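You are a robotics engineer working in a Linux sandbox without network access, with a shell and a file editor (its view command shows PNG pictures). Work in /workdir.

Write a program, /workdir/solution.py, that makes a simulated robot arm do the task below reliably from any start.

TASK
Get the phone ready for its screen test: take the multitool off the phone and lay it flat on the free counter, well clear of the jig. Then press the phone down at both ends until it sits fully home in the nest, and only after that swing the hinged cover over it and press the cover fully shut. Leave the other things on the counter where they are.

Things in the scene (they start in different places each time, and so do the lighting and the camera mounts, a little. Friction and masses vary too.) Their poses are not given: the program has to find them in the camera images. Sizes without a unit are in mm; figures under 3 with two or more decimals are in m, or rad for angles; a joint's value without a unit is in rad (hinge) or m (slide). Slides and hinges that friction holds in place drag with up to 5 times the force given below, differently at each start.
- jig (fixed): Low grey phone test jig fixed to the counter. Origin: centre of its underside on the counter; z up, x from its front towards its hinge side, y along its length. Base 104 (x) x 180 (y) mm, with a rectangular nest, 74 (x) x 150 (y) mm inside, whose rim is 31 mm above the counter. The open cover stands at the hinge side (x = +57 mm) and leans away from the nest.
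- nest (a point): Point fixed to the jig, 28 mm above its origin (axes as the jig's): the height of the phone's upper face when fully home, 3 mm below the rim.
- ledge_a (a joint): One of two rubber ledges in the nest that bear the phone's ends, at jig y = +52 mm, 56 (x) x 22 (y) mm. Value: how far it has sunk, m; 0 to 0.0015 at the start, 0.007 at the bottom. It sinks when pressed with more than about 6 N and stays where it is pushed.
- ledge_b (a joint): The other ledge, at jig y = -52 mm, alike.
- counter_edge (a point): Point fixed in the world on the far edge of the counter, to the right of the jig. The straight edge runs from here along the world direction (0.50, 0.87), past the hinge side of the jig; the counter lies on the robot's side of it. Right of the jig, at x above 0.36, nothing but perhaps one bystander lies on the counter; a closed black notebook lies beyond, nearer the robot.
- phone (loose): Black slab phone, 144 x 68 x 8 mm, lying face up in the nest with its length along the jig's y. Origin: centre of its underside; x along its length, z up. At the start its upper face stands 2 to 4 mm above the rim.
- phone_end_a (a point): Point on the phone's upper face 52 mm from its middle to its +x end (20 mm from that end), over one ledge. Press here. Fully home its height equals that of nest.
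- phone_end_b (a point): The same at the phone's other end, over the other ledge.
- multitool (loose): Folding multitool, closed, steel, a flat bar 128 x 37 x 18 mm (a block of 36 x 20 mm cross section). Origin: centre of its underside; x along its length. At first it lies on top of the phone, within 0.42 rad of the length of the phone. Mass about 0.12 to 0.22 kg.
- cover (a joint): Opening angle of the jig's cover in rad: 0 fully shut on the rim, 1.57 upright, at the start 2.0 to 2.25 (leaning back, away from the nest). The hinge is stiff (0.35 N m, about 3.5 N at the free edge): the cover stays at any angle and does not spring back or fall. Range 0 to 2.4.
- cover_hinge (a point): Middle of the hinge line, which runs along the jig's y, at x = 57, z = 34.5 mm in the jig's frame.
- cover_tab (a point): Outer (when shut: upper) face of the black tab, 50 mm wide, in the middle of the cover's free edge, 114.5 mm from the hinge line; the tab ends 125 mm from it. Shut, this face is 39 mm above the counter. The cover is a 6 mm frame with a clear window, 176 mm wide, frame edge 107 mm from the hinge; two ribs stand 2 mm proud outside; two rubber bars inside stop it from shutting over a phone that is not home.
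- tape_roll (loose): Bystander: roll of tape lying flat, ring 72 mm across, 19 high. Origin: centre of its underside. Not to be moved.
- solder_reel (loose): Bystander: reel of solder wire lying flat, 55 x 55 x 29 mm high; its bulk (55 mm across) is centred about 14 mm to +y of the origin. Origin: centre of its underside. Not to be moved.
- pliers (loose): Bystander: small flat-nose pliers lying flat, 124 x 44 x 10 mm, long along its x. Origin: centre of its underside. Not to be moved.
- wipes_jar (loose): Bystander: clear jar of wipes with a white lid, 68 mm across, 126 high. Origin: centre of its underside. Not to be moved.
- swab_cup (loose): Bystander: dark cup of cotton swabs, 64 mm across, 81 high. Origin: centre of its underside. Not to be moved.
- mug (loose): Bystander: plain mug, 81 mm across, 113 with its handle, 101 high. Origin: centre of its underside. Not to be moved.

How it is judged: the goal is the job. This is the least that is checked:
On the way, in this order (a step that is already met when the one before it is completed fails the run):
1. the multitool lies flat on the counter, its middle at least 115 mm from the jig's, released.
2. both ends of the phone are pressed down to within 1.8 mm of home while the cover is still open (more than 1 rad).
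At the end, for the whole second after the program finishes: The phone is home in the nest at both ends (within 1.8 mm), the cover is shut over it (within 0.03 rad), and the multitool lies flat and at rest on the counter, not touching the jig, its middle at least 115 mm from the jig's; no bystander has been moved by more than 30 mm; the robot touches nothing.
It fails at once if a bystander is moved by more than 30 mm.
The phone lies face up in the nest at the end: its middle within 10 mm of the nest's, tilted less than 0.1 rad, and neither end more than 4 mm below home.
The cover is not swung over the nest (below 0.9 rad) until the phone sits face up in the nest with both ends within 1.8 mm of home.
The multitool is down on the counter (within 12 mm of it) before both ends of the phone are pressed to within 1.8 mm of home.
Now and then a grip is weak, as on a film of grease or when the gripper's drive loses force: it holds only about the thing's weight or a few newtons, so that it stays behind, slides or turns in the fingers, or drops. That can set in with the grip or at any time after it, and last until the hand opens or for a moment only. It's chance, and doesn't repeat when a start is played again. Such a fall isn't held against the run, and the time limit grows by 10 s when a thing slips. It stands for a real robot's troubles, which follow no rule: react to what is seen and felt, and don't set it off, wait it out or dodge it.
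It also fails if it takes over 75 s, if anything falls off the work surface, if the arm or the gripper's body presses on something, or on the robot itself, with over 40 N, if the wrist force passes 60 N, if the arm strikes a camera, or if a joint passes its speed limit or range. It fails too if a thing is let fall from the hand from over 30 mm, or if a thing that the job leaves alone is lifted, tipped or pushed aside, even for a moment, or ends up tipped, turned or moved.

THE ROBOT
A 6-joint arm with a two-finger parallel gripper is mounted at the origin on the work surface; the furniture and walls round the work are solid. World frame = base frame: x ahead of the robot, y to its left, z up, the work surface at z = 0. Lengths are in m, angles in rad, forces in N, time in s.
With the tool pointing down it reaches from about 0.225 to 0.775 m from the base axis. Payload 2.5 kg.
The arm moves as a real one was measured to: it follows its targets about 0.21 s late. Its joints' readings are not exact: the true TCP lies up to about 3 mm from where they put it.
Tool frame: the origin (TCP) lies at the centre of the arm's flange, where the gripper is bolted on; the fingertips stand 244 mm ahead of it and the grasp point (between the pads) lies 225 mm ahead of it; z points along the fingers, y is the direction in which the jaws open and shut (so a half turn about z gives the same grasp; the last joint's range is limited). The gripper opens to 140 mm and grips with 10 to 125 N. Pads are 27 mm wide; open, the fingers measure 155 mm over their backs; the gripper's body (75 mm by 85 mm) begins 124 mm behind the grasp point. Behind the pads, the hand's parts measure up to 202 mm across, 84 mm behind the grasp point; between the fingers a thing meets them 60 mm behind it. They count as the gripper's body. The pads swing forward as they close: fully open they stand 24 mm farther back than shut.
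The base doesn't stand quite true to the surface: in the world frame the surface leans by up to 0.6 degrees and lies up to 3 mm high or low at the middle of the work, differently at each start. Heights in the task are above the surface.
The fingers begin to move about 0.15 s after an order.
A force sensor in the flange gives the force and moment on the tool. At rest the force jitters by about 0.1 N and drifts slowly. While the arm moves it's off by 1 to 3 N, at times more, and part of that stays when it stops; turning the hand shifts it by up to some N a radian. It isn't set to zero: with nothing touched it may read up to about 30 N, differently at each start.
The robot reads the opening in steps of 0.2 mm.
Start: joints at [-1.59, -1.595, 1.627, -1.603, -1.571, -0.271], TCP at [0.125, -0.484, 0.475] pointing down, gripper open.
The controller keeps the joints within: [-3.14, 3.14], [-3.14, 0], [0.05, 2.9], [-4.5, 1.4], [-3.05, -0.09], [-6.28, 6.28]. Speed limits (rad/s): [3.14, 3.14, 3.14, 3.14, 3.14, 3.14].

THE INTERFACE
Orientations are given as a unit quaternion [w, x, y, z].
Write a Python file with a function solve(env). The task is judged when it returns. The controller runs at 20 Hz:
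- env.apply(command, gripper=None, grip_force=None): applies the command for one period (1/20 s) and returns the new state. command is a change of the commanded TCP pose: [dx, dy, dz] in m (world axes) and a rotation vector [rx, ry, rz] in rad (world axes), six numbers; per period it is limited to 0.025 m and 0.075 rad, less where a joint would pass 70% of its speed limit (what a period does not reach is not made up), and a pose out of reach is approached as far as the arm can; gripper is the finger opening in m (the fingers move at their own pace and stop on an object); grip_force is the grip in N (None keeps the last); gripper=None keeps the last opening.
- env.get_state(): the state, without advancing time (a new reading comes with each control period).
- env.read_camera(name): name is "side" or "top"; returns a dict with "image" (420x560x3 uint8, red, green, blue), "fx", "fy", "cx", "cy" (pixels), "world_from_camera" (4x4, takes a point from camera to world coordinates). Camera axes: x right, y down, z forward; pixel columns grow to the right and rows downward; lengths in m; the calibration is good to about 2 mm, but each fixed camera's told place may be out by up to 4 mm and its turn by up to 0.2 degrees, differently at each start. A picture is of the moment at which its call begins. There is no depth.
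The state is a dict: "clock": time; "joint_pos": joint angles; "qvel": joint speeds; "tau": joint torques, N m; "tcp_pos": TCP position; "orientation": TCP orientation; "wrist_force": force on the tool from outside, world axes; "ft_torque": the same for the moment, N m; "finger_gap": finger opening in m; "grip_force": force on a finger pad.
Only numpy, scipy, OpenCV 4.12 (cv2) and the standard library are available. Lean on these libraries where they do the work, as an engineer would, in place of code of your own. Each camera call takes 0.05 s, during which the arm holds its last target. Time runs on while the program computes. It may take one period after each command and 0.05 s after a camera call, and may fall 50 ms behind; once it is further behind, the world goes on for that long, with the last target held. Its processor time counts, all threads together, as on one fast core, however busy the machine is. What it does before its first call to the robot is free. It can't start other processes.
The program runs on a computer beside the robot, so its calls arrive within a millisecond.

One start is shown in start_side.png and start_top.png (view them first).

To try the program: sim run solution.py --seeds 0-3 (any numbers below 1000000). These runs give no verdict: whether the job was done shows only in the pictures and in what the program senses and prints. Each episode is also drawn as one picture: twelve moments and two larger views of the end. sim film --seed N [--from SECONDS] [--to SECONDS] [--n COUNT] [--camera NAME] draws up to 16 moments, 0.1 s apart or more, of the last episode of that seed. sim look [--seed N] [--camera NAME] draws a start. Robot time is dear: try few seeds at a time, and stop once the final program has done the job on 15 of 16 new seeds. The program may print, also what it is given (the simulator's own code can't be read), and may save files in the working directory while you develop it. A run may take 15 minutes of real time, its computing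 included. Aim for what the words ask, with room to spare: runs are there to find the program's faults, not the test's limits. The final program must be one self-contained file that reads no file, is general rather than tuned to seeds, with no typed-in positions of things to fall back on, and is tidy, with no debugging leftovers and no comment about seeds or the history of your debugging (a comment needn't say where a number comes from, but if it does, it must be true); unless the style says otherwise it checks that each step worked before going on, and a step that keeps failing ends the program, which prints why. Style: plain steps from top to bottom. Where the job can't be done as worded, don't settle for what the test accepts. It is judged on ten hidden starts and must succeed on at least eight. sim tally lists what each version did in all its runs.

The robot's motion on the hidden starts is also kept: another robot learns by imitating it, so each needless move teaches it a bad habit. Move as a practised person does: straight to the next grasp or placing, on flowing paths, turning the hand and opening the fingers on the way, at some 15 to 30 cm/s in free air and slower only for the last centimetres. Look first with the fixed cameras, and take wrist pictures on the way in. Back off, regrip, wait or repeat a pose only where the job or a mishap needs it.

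View /workdir/start_side.png

View /workdir/start_top.png

```bash
cd /workdir; ls -la; sim --help; sim run --help; sim look --help; sim film --help; python3 -V; nproc
```

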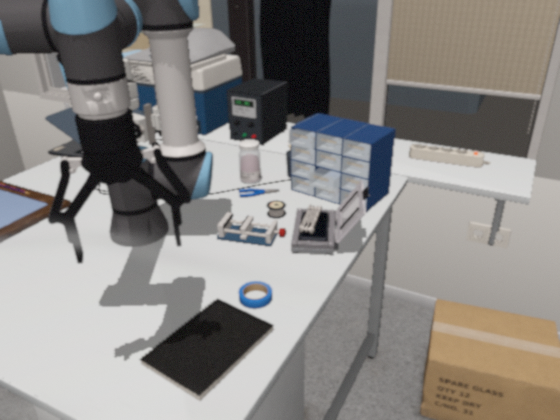

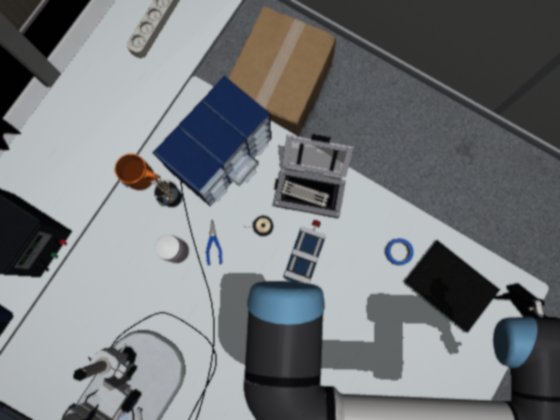

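```text
total 592
drwxr-xr-x  3 agent agent   4096 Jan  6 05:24 .
drwxr-xr-x 23 root  root    4096 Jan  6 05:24 ..
drwxr-xr-x  2 agent agent   4096 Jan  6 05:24 pics
-rw-r--r--  1 agent agent 322867 Jan  1  1970 start_side.png
-rw-r--r--  1 agent agent 268933 Jan  1  1970 start_top.png
usage: sim [-h] {run,look,film,tally} ...

positional arguments:
  {run,look,film,tally}

options:
  -h, --help            show this help message and exit
usage: sim run [-h] [--seeds SEEDS] [--film] program

positional arguments:
  program

options:
  -h, --help     show this help message and exit
  --seeds SEEDS
  --film
usage: sim look [-h] [--seed SEED] [--camera CAMERA]

options:
  -h, --help       show this help message and exit
  --seed SEED
  --camera CAMERA
usage: sim film [-h] [--seed SEED] [--from START] [--to STOP] [--n N]
                [--camera CAMERA]

options:
  -h, --help       show this help message and exit
  --seed SEED
  --from START
  --to STOP
  --n N
  --camera CAMERA
Python 3.13.15
4
```

```bash
cd /workdir; mkdir -p dev; cat > dev/cap.py <<'E'
import numpy as np, pickle, time
def solve(env):
    s=env.get_state()
    d={n:env.read_camera(n) for n in ("top","side")}
    d['top2']=env.read_camera('top')
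    d['state']=s
    import os
    k=len([f for f in os.listdir('/workdir/dev') if f.startswith('cap_')])
    pickle.dump(d,open('/workdir/dev/cap_%d.pkl'%time.time_ns(),'wb'))
    np.set_printoptions(precision=4,suppress=True)
    print(s)
    for n in ("top","side"): print({k:v for k,v in d[n].items() if k!='image'})
E
sim run dev/cap.py --seeds 0-1; ls -R . ; sim look --seed 2; sim tally
```

```text
seed 0: ran (1.45 s)
  peaks (forces smoothed over 0.04 s; joint_speed as a share of its limit): {'wrist_N': 0.04, 'joint_speed': 0.0}
  printed:
    {'clock': 0.0, 'joint_pos': array([-1.5903, -1.5945,  1.6273, -1.6035, -1.5708, -0.2714]), 'qvel': array([ 0.0006, -0.0002, -0.0012, -0.0007, -0.001 ,  0.0001]), 'tau': array([ -0.0533, -22.2497, -23.7136,  -2.6785,  -0.011 ,   0.0129]), 'tcp_pos': array([ 0.1246, -0.4842,  0.4751]), 'orientation': array([-0.    ,  0.7903, -0.6127, -0.    ]), 'wrist_force': array([  7.1551,  13.6924, -22.9309]), 'ft_torque': array([ 0.4734, -0.026 ,  0.1329]), 'grip_force': 0.0, 'finger_gap': 0.13992000000000002}
    {'fx': 510.95881338443905, 'fy': 510.95881338443905, 'cx': 284.4318129689406, 'cy': 207.19667463376894, 'world_from_camera': array([[ 0.004 , -0.9861,  0.166 ,  0.1888],
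           [-1.    , -0.0034,  0.0038,  0.0329],
           [-0.0032, -0.166 , -0.9861,  1.3738],
           [ 0.    ,  0.    ,  0.    ,  1.    ]])}
    {'fx': 492.20755679254034, 'fy': 492.20755679254034, 'cx': 282.17129875082725, 'cy': 207.3668409414851, 'world_from_camera': array([[ 0.9978, -0.0464,  0.0469,  0.3315],
           [-0.063 , -0.4553,  0.8881, -1.1481],
           [-0.0199, -0.8891, -0.4573,  0.659 ],
           [ 0.    ,  0.    ,  0.    ,  1.    ]])}
seed 1: ran (1.45 s)
  peaks (forces smoothed over 0.04 s; joint_speed as a share of its limit): {'wrist_N': 0.03, 'joint_speed': 0.0}
  printed:
    {'clock': 0.0, 'joint_pos': array([-1.5903, -1.5945,  1.6272, -1.6035, -1.5708, -0.2713]), 'qvel': array([ 0.0001,  0.0006, -0.0003, -0.0007,  0.0021,  0.0006]), 'tau': array([  0.2371, -22.5619, -23.6806,  -2.6617,   0.04  ,   0.03  ]), 'tcp_pos': array([ 0.1246, -0.4842,  0.4751]), 'orientation': array([-0.    ,  0.7903, -0.6127,  0.    ]), 'wrist_force': array([  2.0225, -13.0959,  -5.9142]), 'ft_torque': array([ 0.0378, -0.0105,  0.0466]), 'grip_force': 0.0, 'finger_gap': 0.13992000000000002}
    {'fx': 510.95881338443905, 'fy': 510.95881338443905, 'cx': 284.4318129689406, 'cy': 207.19667463376894, 'world_from_camera': array([[-0.0192, -0.9908,  0.1338,  0.2022],
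           [-0.9998,  0.0182, -0.0084,  0.0299],
           [ 0.0058, -0.134 , -0.991 ,  1.3697],
           [ 0.    ,  0.    ,  0.    ,  1.    ]])}
    {'fx': 492.20755679254034, 'fy': 492.20755679254034, 'cx': 282.17129875082725, 'cy': 207.3668409414851, 'world_from_camera': array([[ 0.9989, -0.037 ,  0.0296,  0.3546],
           [-0.044 , -0.4901,  0.8706, -1.1388],
           [-0.0177, -0.8709, -0.4911,  0.6866],
           [ 0.    ,  0.    ,  0.    ,  1.    ]])}
2 run
.:
dev
pics
start_side.png
start_top.png

./dev:
cap.py
cap_1799213267719477575.pkl
cap_1799213267729870564.pkl

./pics:
picture: /workdir/pics/look_1.png
version 1, dev/cap.py: 2 runs, on seeds 0-1; peak wrist force 0 N, highest fall 0 mm, largest shift of a thing to be left alone 0 mm
The program as it stands hasn't run.
```

```bash
cd /workdir; rm dev/cap_*; cat > dev/cap.py <<'E'
import numpy as np, pickle, time
def solve(env):
    d={n:env.read_camera(n) for n in ("top","side")}
    d['top2']=env.read_camera('top')
    d['state']=env.get_state()
    f='/workdir/dev/raw_%d.pkl'%time.time_ns()
    pickle.dump(d,open(f,'wb'))
    print(f)
E
sim run dev/cap.py --seeds 0-11 > dev/log; python3 - <<'E'
import re,os
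t=open('dev/log').read()
for s,f in re.findall(r'seed (\d+):.*?(/workdir/dev/raw_\d+.pkl)',t,re.S):
    os.rename(f,'dev/cap_%s.pkl'%s)
import pickle,cv2,numpy as np
for cam in('top','side'):
    ims=[pickle.load(open('dev/cap_%d.pkl'%i,'rb'))[cam]['image'][...,::-1] for i in range(12)]
    cv2.imwrite('dev/all_%s.png'%cam,np.vstack([np.hstack(ims[i:i+3]) for i in range(0,12,3)]))
E
ls dev pics
```

View /workdir/dev/all_top.png

View /workdir/dev/all_side.png

```text
dev:
all_side.png
all_top.png
cap.py
cap_0.pkl
cap_1.pkl
cap_10.pkl
cap_11.pkl
cap_2.pkl
cap_3.pkl
cap_4.pkl
cap_5.pkl
cap_6.pkl
cap_7.pkl
cap_8.pkl
cap_9.pkl
log

pics:
look_1.png
```

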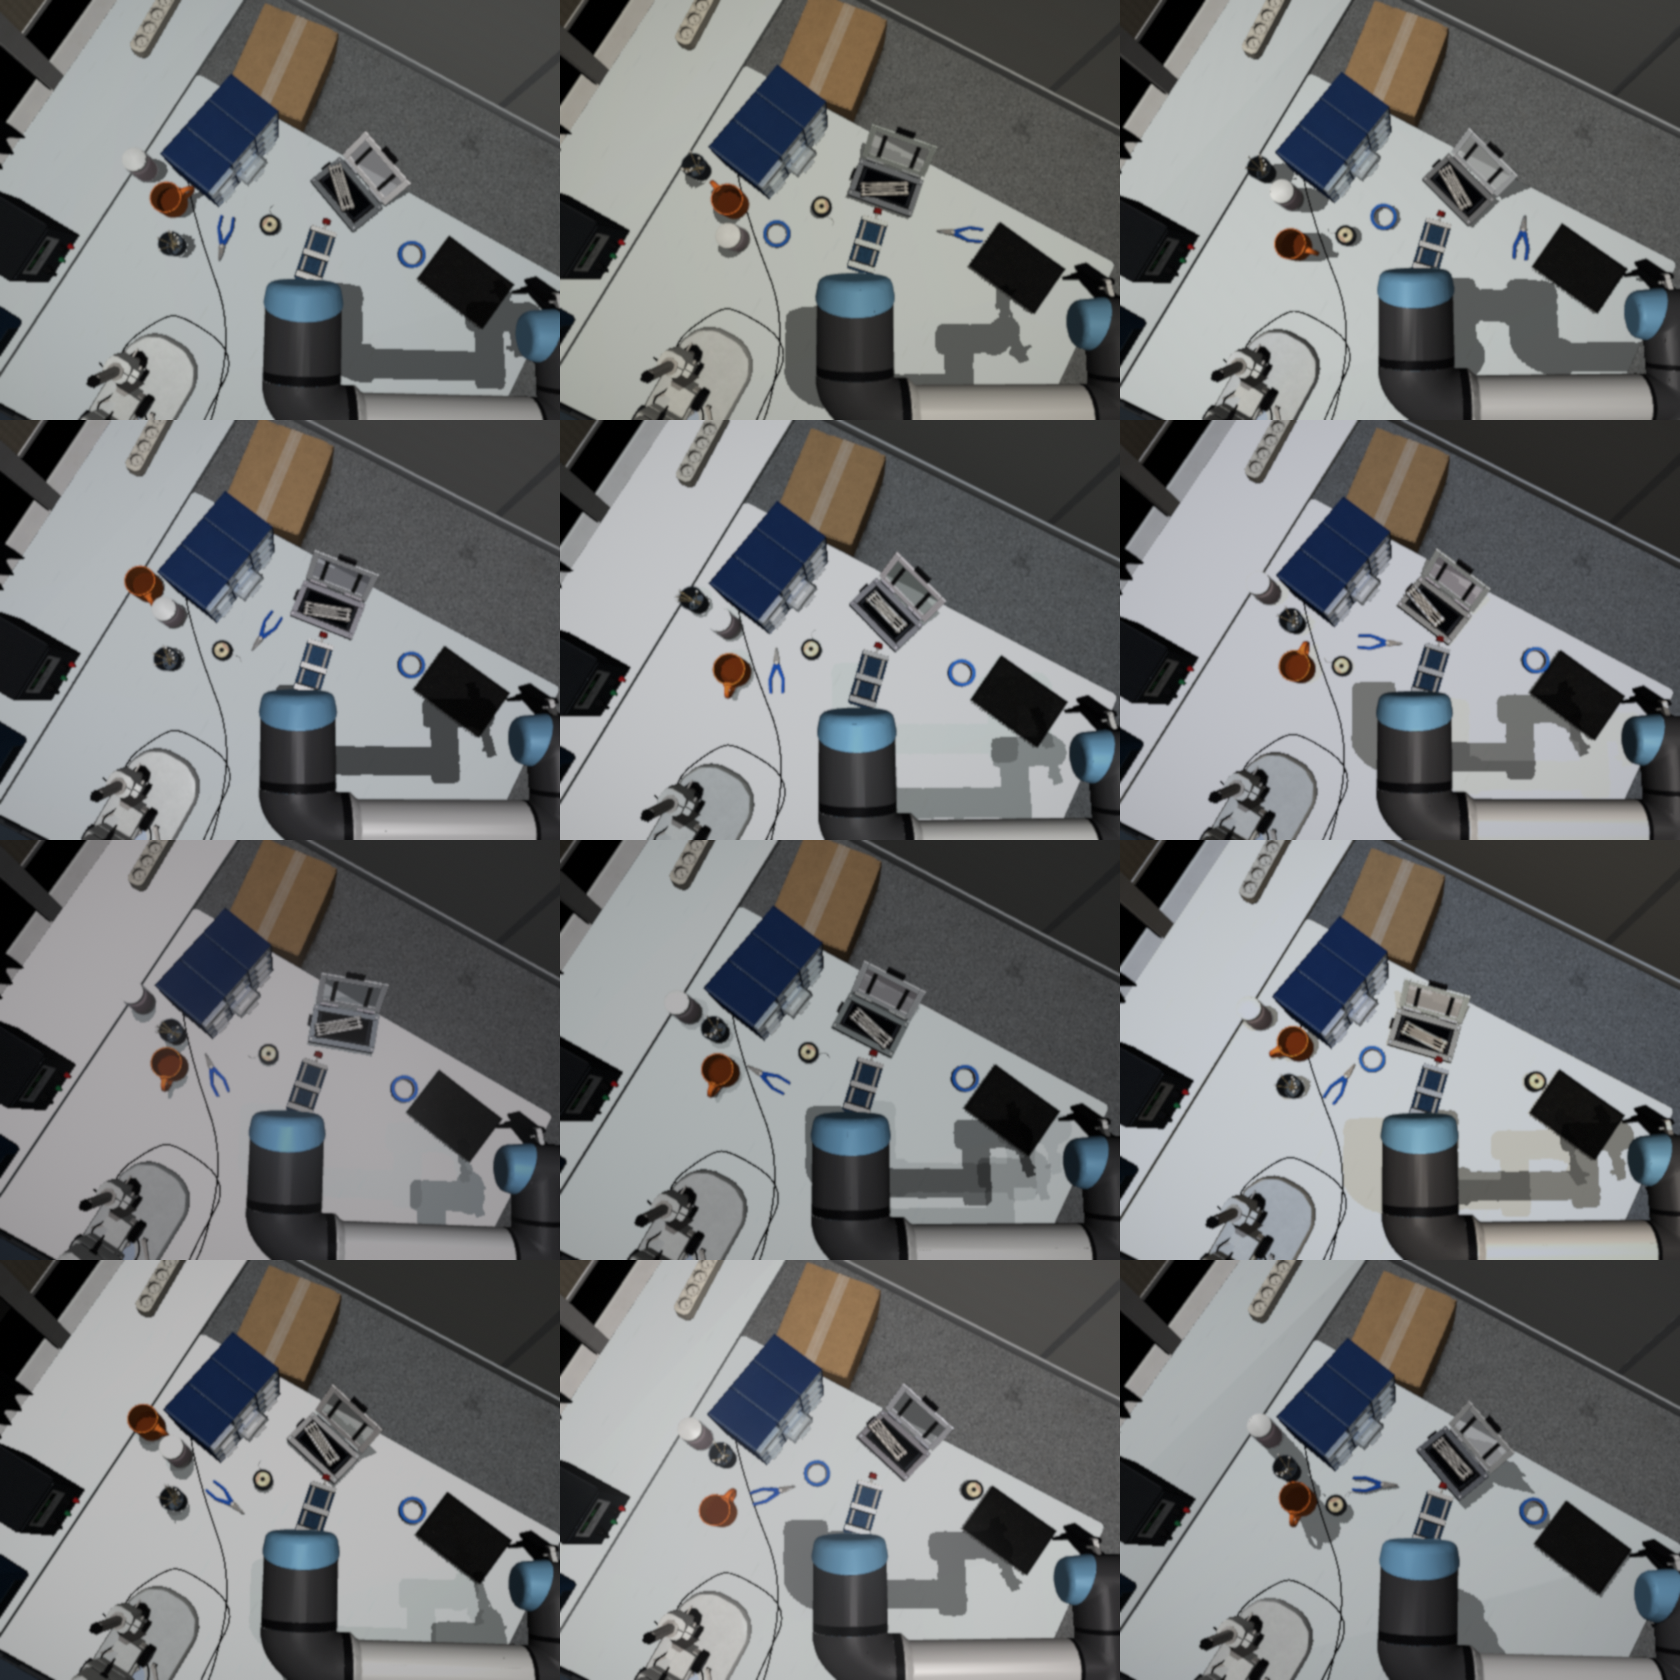

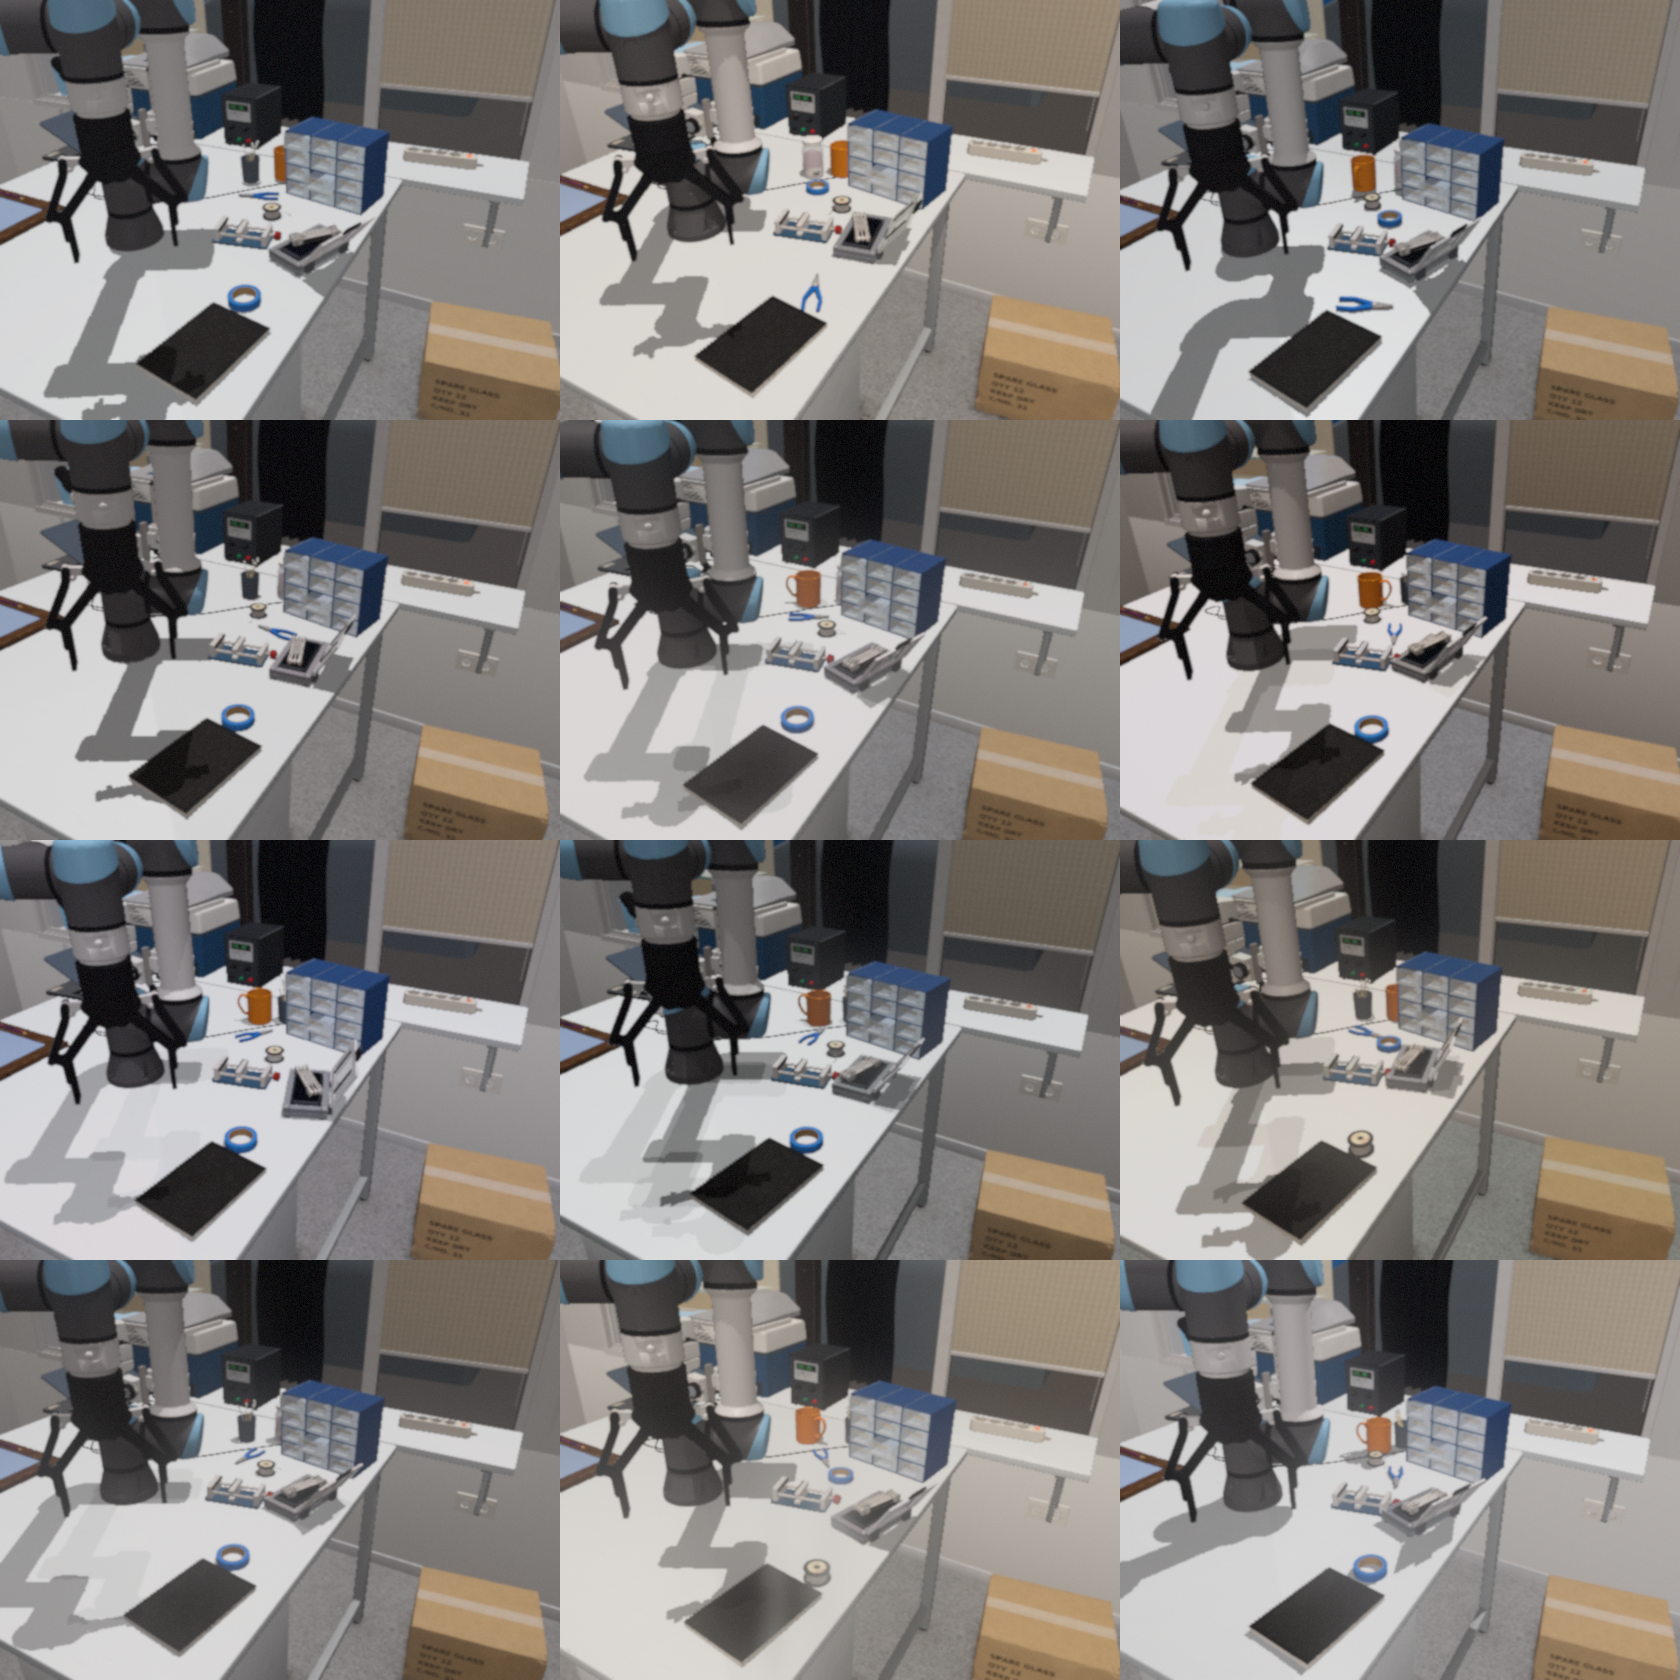

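```bash
cd /workdir; cat > dev/u.py <<'E'
import pickle,cv2,numpy as np
def load(i): return pickle.load(open('/workdir/dev/cap_%d.pkl'%i,'rb'))
def proj(c,P):
    T=c['world_from_camera'];q=(np.asarray(P)-T[:3,3])@T[:3,:3]
    return np.stack([c['fx']*q[...,0]/q[...,2]+c['cx'],c['fy']*q[...,1]/q[...,2]+c['cy']],-1)
def ortho(c,x0,x1,y0,y1,z,res):
    X,Y=np.meshgrid(np.arange(x1,x0,-res),np.arange(y1,y0,-res),indexing='ij')
    uv=proj(c,np.stack([X,Y,X*0+z],-1)).astype('f4')
    return cv2.remap(c['image'],uv[...,0],uv[...,1],cv2.INTER_CUBIC)
E
cd dev; python3 - <<'E'
from u import *
ims=[]
for i in range(12):
    c=load(i)['top']; ims.append(ortho(c,.3,.65,-.32,.08,.031,.0008)[...,::-1])
cv2.imwrite('o.png',np.vstack([np.hstack(ims[i:i+4]) for i in range(0,12,4)]))
ims=[]
for i in range(12):
    c=load(i)['side']; u,v=proj(c,[.47,-.1,.04]).astype(int); ims.append(cv2.resize(c['image'][v-45:v+45,u-60:u+60,::-1],None,fx=4,fy=4,interpolation=cv2.INTER_CUBIC))
cv2.imwrite('s.png',np.vstack([np.hstack(ims[i:i+4]) for i in range(0,12,4)]))
c=load(1)['top']; o=ortho(c,0.05,.75,-.65,.35,0,.0008)[...,::-1].copy()
for x in np.arange(.1,.75,.1):
    r=int((.75-x)/.0008); cv2.line(o,(0,r),(2000,r),(0,0,255),1); cv2.putText(o,'%.1f'%x,(0,r),0,.6,(0,0,255))
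for y in np.arange(-.6,.35,.1):
    r=int((.35-y)/.0008); cv2.line(o,(r,0),(r,2000),(0,0,255),1); cv2.putText(o,'%.1f'%y,(r,20),0,.6,(0,0,255))
cv2.imwrite('g.png',o)
E
```

View /workdir/dev/o.png

View /workdir/dev/s.png

View /workdir/dev/g.png

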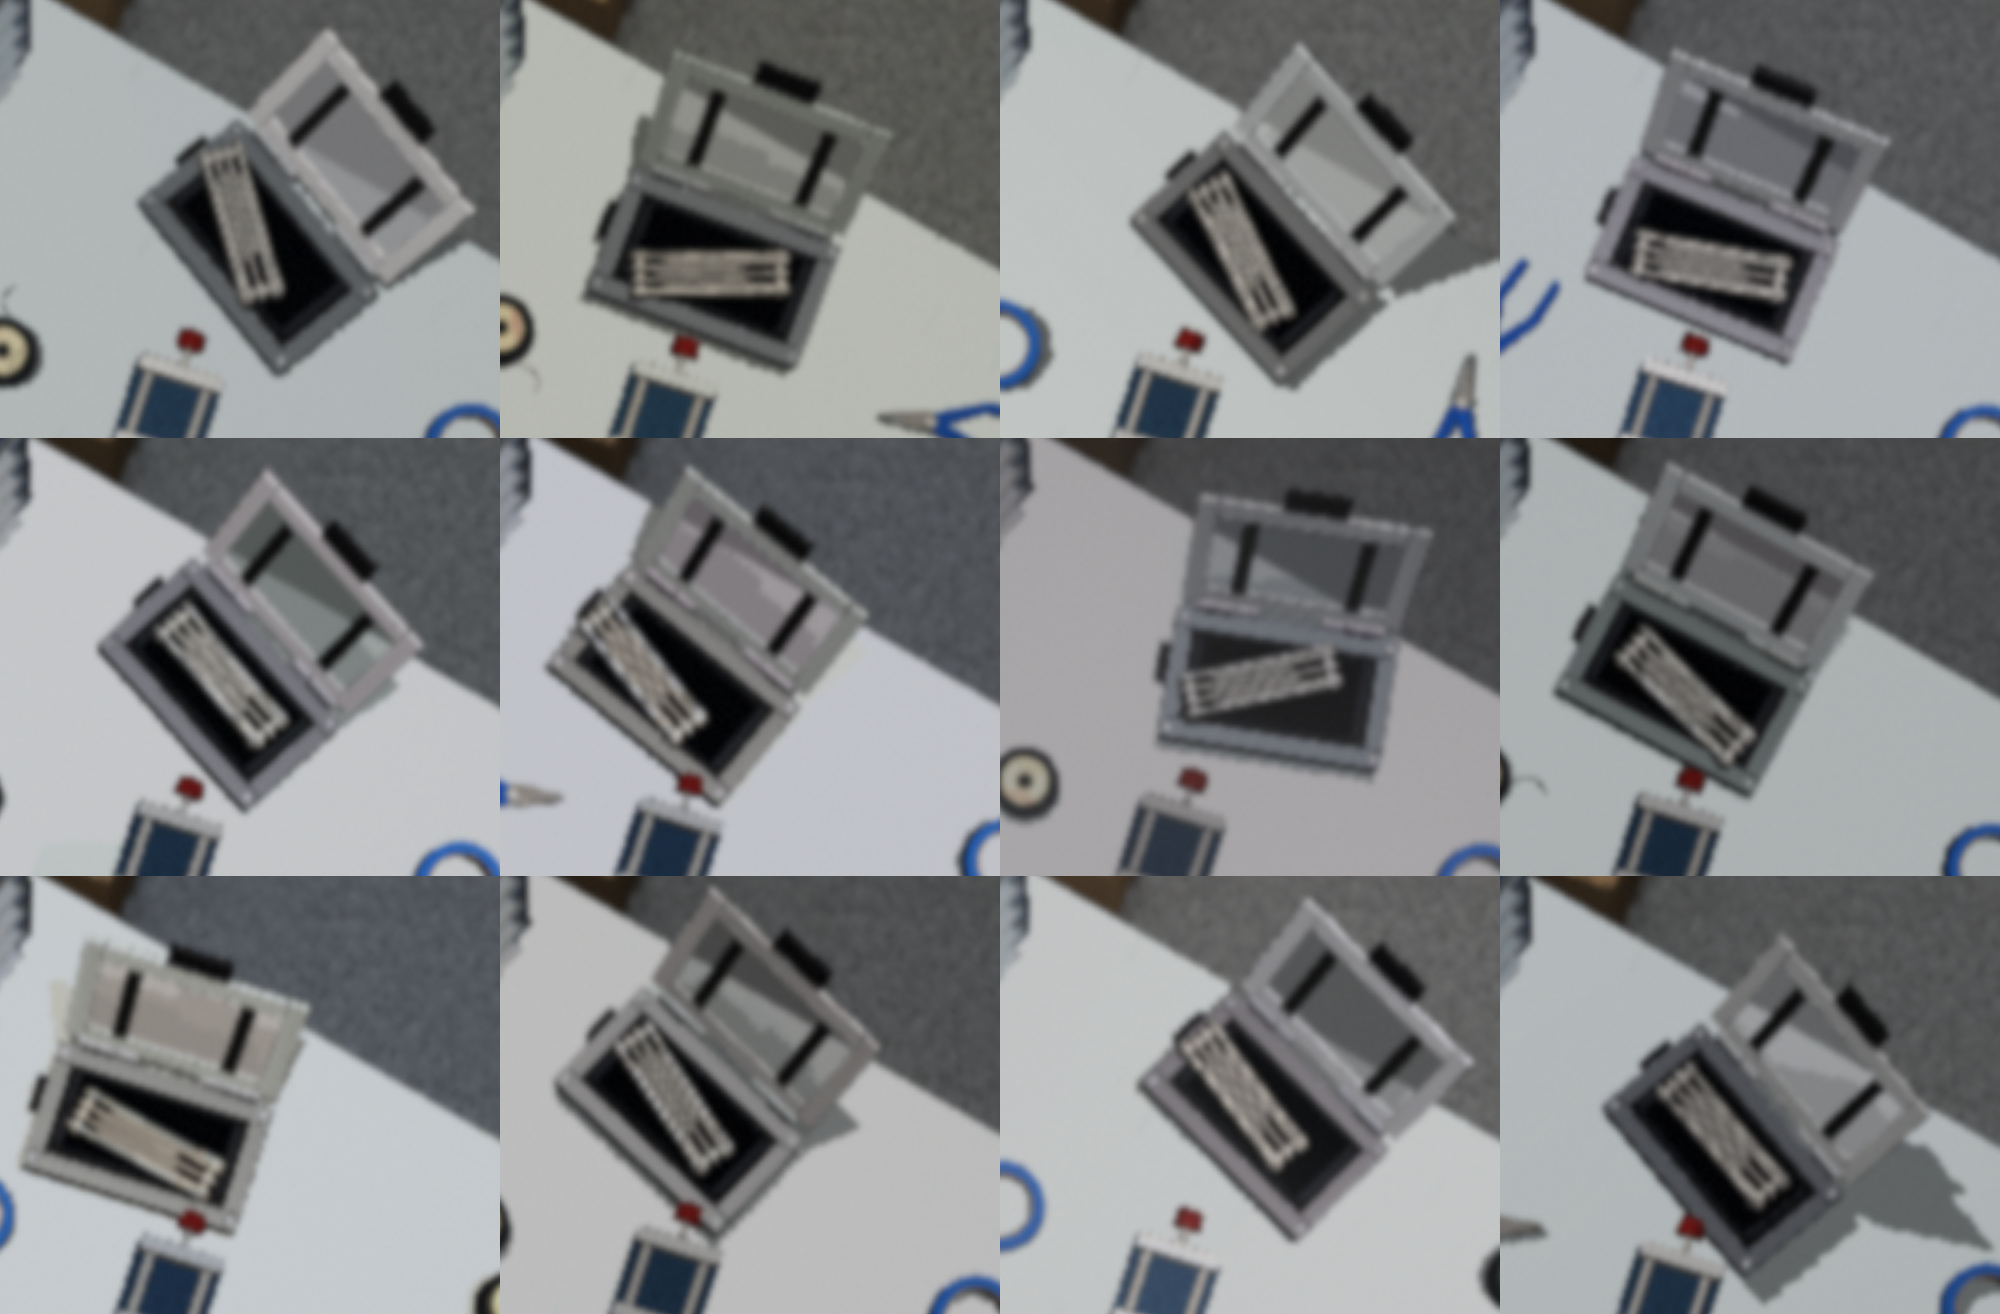

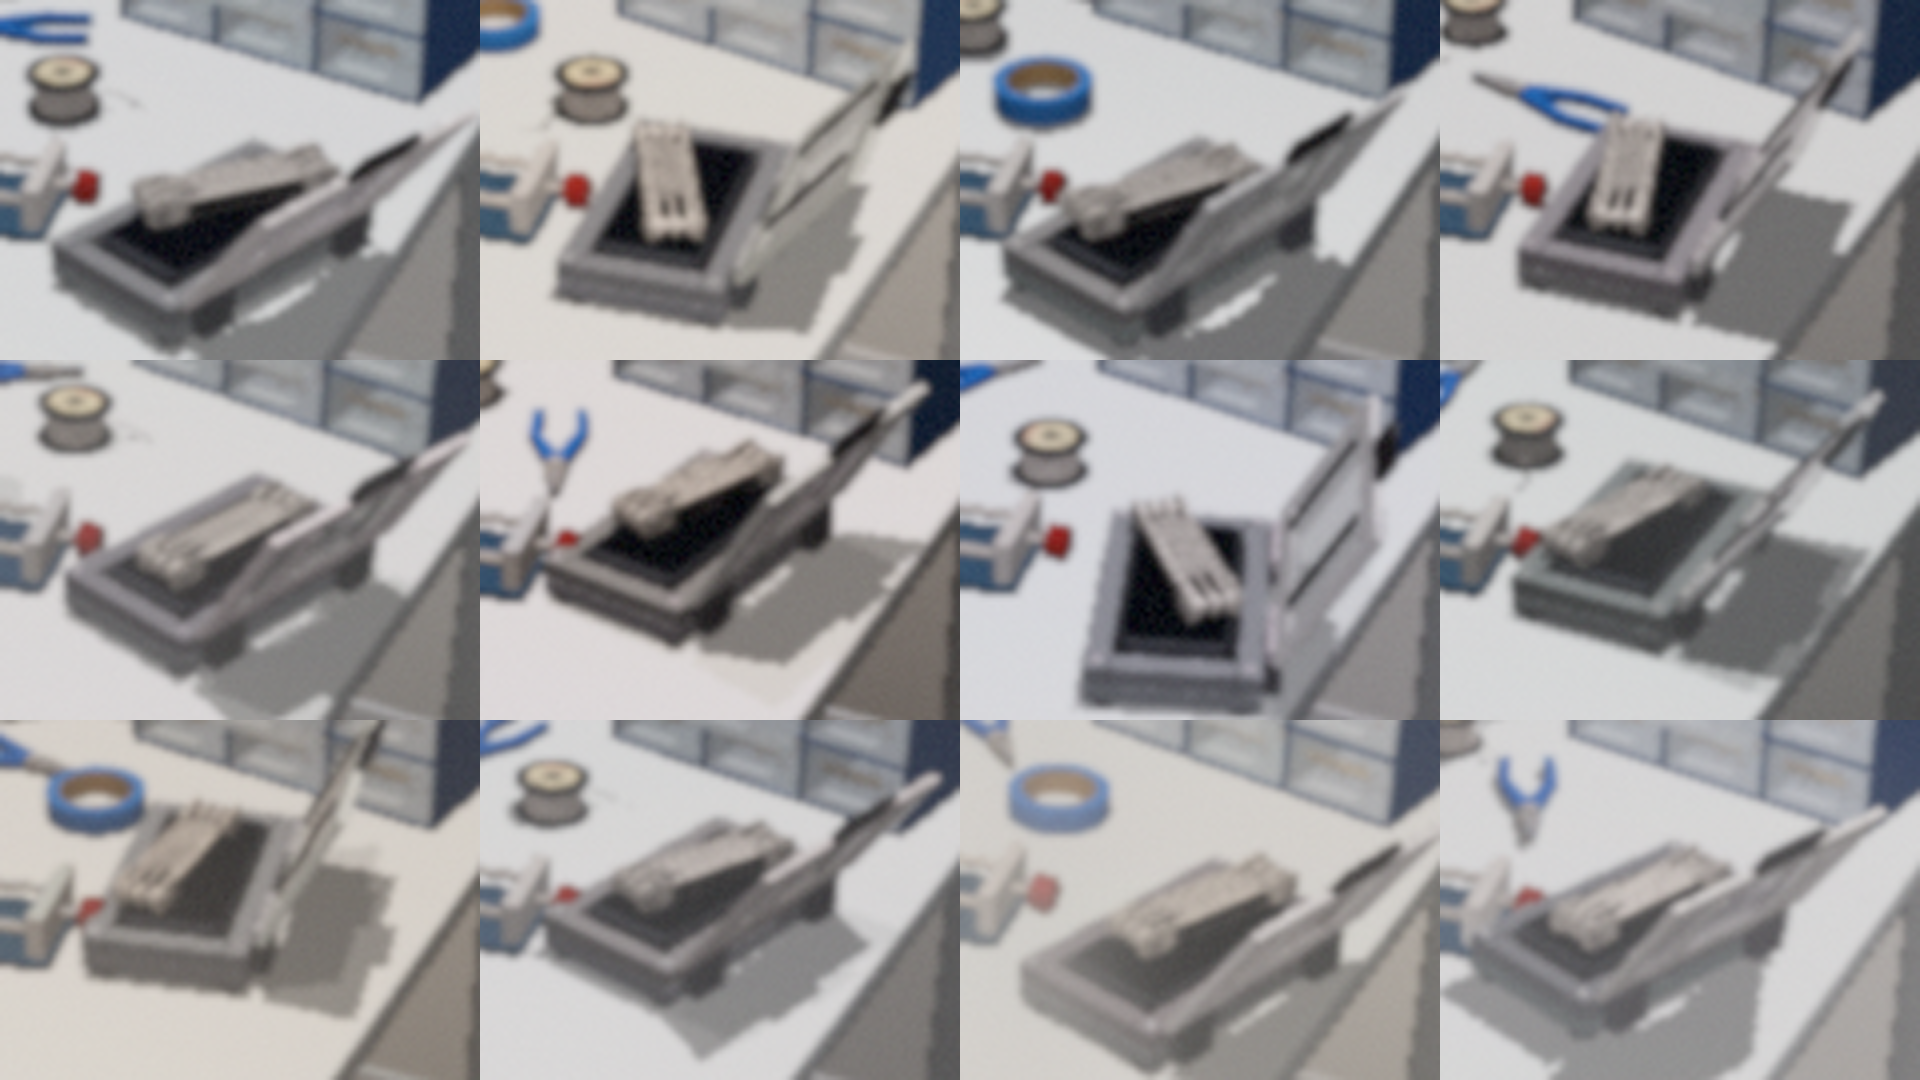

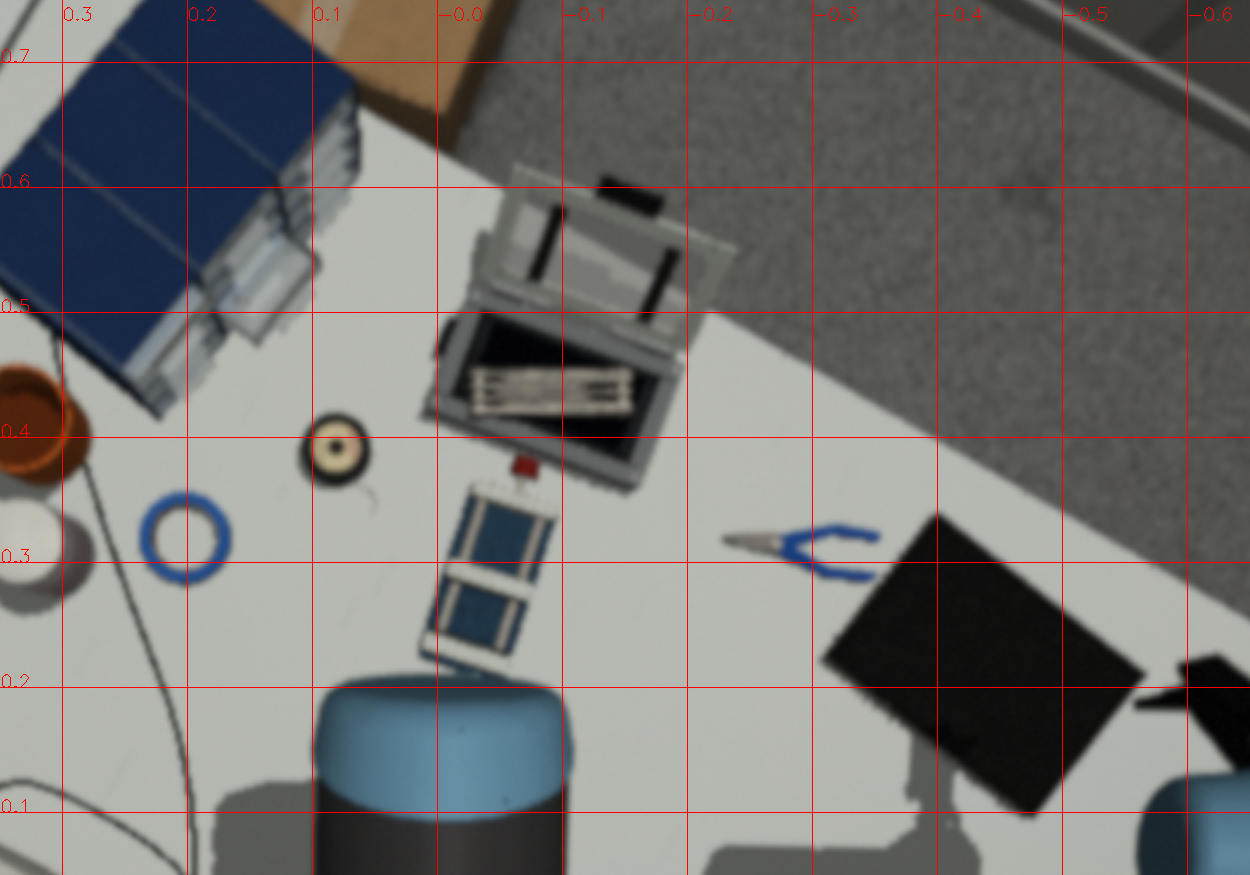

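```bash
cd /workdir/dev; cat > p1.py <<'E'
from u import *
import time
from scipy import ndimage, optimize
def grey(c): return c['image'].astype('f4').mean(2)
def sample(c,g,P):
    uv=proj(c,P); return ndimage.map_coordinates(g,[uv[...,1],uv[...,0]],order=1,mode='nearest')
def place(p,L):
    c,s=np.cos(p[2]),np.sin(p[2]); L=np.asarray(L)
    return np.stack([p[0]+c*L[...,0]-s*L[...,1],p[1]+s*L[...,0]+c*L[...,1],L[...,2]],-1)
def grid(xs,ys,z):
    X,Y=np.meshgrid(xs,ys,indexing='ij'); return np.stack([X,Y,X*0+z],-1)
def ring(hx,hy,z,d):
    a=np.linspace(-1,1,30)*(hy-.006); b=np.linspace(-1,1,16)*(hx-.006)
    return np.array([(s*(hx+d),t,z) for s in(-1,1) for t in a]+[(t,s*(hy+d),z) for s in(-1,1) for t in b])
def jig(c):
    g=grey(c); lg=np.log(g+15)
    res=.003; xs=np.arange(.15,.8,res); ys=np.arange(-.5,.5,res)
    o=sample(c,lg,grid(xs,ys,.032)).astype('f4')
    k=np.arange(-37,38)*res; X,Y=np.meshgrid(k,k,indexing='ij')
    best=[]
    for a in np.arange(-np.pi/2,np.pi/2,.08)-.52:
        u=abs(X*np.cos(a)+Y*np.sin(a)); v=abs(-X*np.sin(a)+Y*np.cos(a))
        d=np.maximum(u-.037,v-.075)
        rim=(d>0)&(d<.012); ph=(d<0)&(d>-.012); mid=(u<.012)&(v<.035)
        t=rim/rim.sum()+.4*mid/mid.sum()-1.4*ph/ph.sum()
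        r=cv2.filter2D(o,-1,t.astype('f4')); i,j=np.unravel_index(r.argmax(),r.shape)
        best.append((r[i,j],xs[i],ys[j],a))
    b=max(best); far=max(x for x in best if np.hypot(x[1]-b[1],x[2]-b[2])>.04)
    I=ring(.037,.075,.032,-.003);O=ring(.037,.075,.032,.003)
    sc=np.array([.001,.001,.015])
    f=lambda q:-np.clip(sample(c,g,place(b[1:]+q*sc,O))-sample(c,g,place(b[1:]+q*sc,I)),0,90).mean()
    r=optimize.minimize(f,np.zeros(3),method='Nelder-Mead',options=dict(initial_simplex=np.vstack([np.zeros(3),3*np.eye(3)]),xatol=.05,fatol=.01))
    return b[1:]+r.x*sc,b[0],far[0],r.fun
def tool(c,J):
    g=grey(c); z=.053
    I=ring(.018,.064,z,-.003);O=ring(.018,.064,z,.003)
    f=lambda p:-np.clip(sample(c,g,place(p,I))-sample(c,g,place(p,O)),-30,90).mean()
    b=min((f(p),p) for p in [(*place(J,[dx,dy,0])[:2],J[2]+a) for dx in np.arange(-.02,.021,.004) for dy in np.arange(-.032,.033,.008) for a in np.arange(-.48,.49,.08)])[1]
    sc=np.array([.001,.001,.015])
    r=optimize.minimize(lambda q:f(b+q*sc),np.zeros(3),method='Nelder-Mead',options=dict(initial_simplex=np.vstack([np.zeros(3),3*np.eye(3)]),xatol=.05,fatol=.01))
    return b+r.x*sc,r.fun
if __name__=='__main__':
    np.set_printoptions(precision=4,suppress=True)
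    A=[];B=[];out={}
    for i in range(12):
        c=load(i)['top'];t=time.time();J,*r=jig(c);t=time.time()-t;T,s=tool(c,J);out[i]=(J,T)
        d=T[:2]-J[:2];cs,sn=np.cos(J[2]),np.sin(J[2])
        print(i,J,np.array(r),'%.2fs'%t,np.array([d@[cs,sn],d@[-sn,cs],T[2]-J[2],s]))
        def v(p,xs,ys,z):
            uv=proj(c,place(p,grid(xs,ys,z))).astype('f4'); return cv2.remap(c['image'],uv[...,0],uv[...,1],cv2.INTER_CUBIC)[...,::-1].copy()
        a=v(J,np.arange(.2,-.07,-.0006),np.arange(.12,-.12,-.0006),.032)
        cv2.rectangle(a,(int(.045/.0006),int(.163/.0006)),(int(.195/.0006),int(.237/.0006)),(0,0,255),1);A.append(a)
        b=v(T,np.arange(.03,-.03,-.0004),np.arange(.08,-.08,-.0004),.053)
        cv2.rectangle(b,(40,30),(360,120),(0,0,255),1);B.append(b)
    pickle.dump(out,open('poses.pkl','wb'))
    cv2.imwrite('o.png',np.vstack([np.hstack(x[i:i+4]) for x in (A,B) for i in range(0,12,4)]))
E
python3 p1.py
```

View /workdir/dev/o.png

```text
0 [ 0.4532 -0.1264 -0.8951] [  1.0436   0.8424 -42.3254] 0.12s [ -0.0032   0.0213  -0.3822 -57.7061]
1 [ 0.4356 -0.0913 -0.3519] [  1.1788   0.8971 -49.3052] 0.11s [ -0.0088   0.0036   0.3339 -63.9221]
2 [ 0.4443 -0.1206 -0.8377] [  1.2378   0.8274 -50.2668] 0.11s [ -0.0071   0.0055  -0.2632 -64.7607]
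3 [ 0.443  -0.0892 -0.39  ] [  1.3632   0.8247 -70.1336] 0.11s [ -0.0093  -0.0019   0.2009 -66.3346]
4 [ 0.4536 -0.0952 -0.8434] [  1.4256   0.8819 -67.1333] 0.11s [  0.0016   0.0016  -0.0155 -73.9336]
5 [ 0.4529 -0.0585 -0.6879] [  1.1237   0.8441 -61.6187] 0.11s [ -0.0104   0.0229  -0.2016 -65.8613]
6 [ 0.4501 -0.142  -0.1516] [  0.7374   0.6211 -44.7317] 0.11s [  0.0009   0.0125   0.3464 -41.6538]
7 [ 0.4521 -0.0667 -0.5024] [  1.2435   0.8516 -48.4412] 0.11s [ -0.0103  -0.0054  -0.2608 -63.9751]
8 [ 0.4415 -0.0372 -0.3163] [  1.3947   0.8545 -77.7401] 0.11s [ -0.0095  -0.0013  -0.1767 -72.1323]
9 [ 0.4636 -0.0629 -0.7641] [  1.3895   0.9253 -71.9778] 0.11s [ -0.001    0.0044  -0.213  -62.5922]
10 [ 0.4586 -0.1321 -0.7886] [  1.1132   0.7498 -57.9967] 0.11s [ -0.005    0.023   -0.1307 -70.2798]
11 [ 0.4321 -0.0972 -0.876 ] [  1.2594   0.8618 -41.4814] 0.11s [  0.003    0.0036   0.0093 -59.9858]
```

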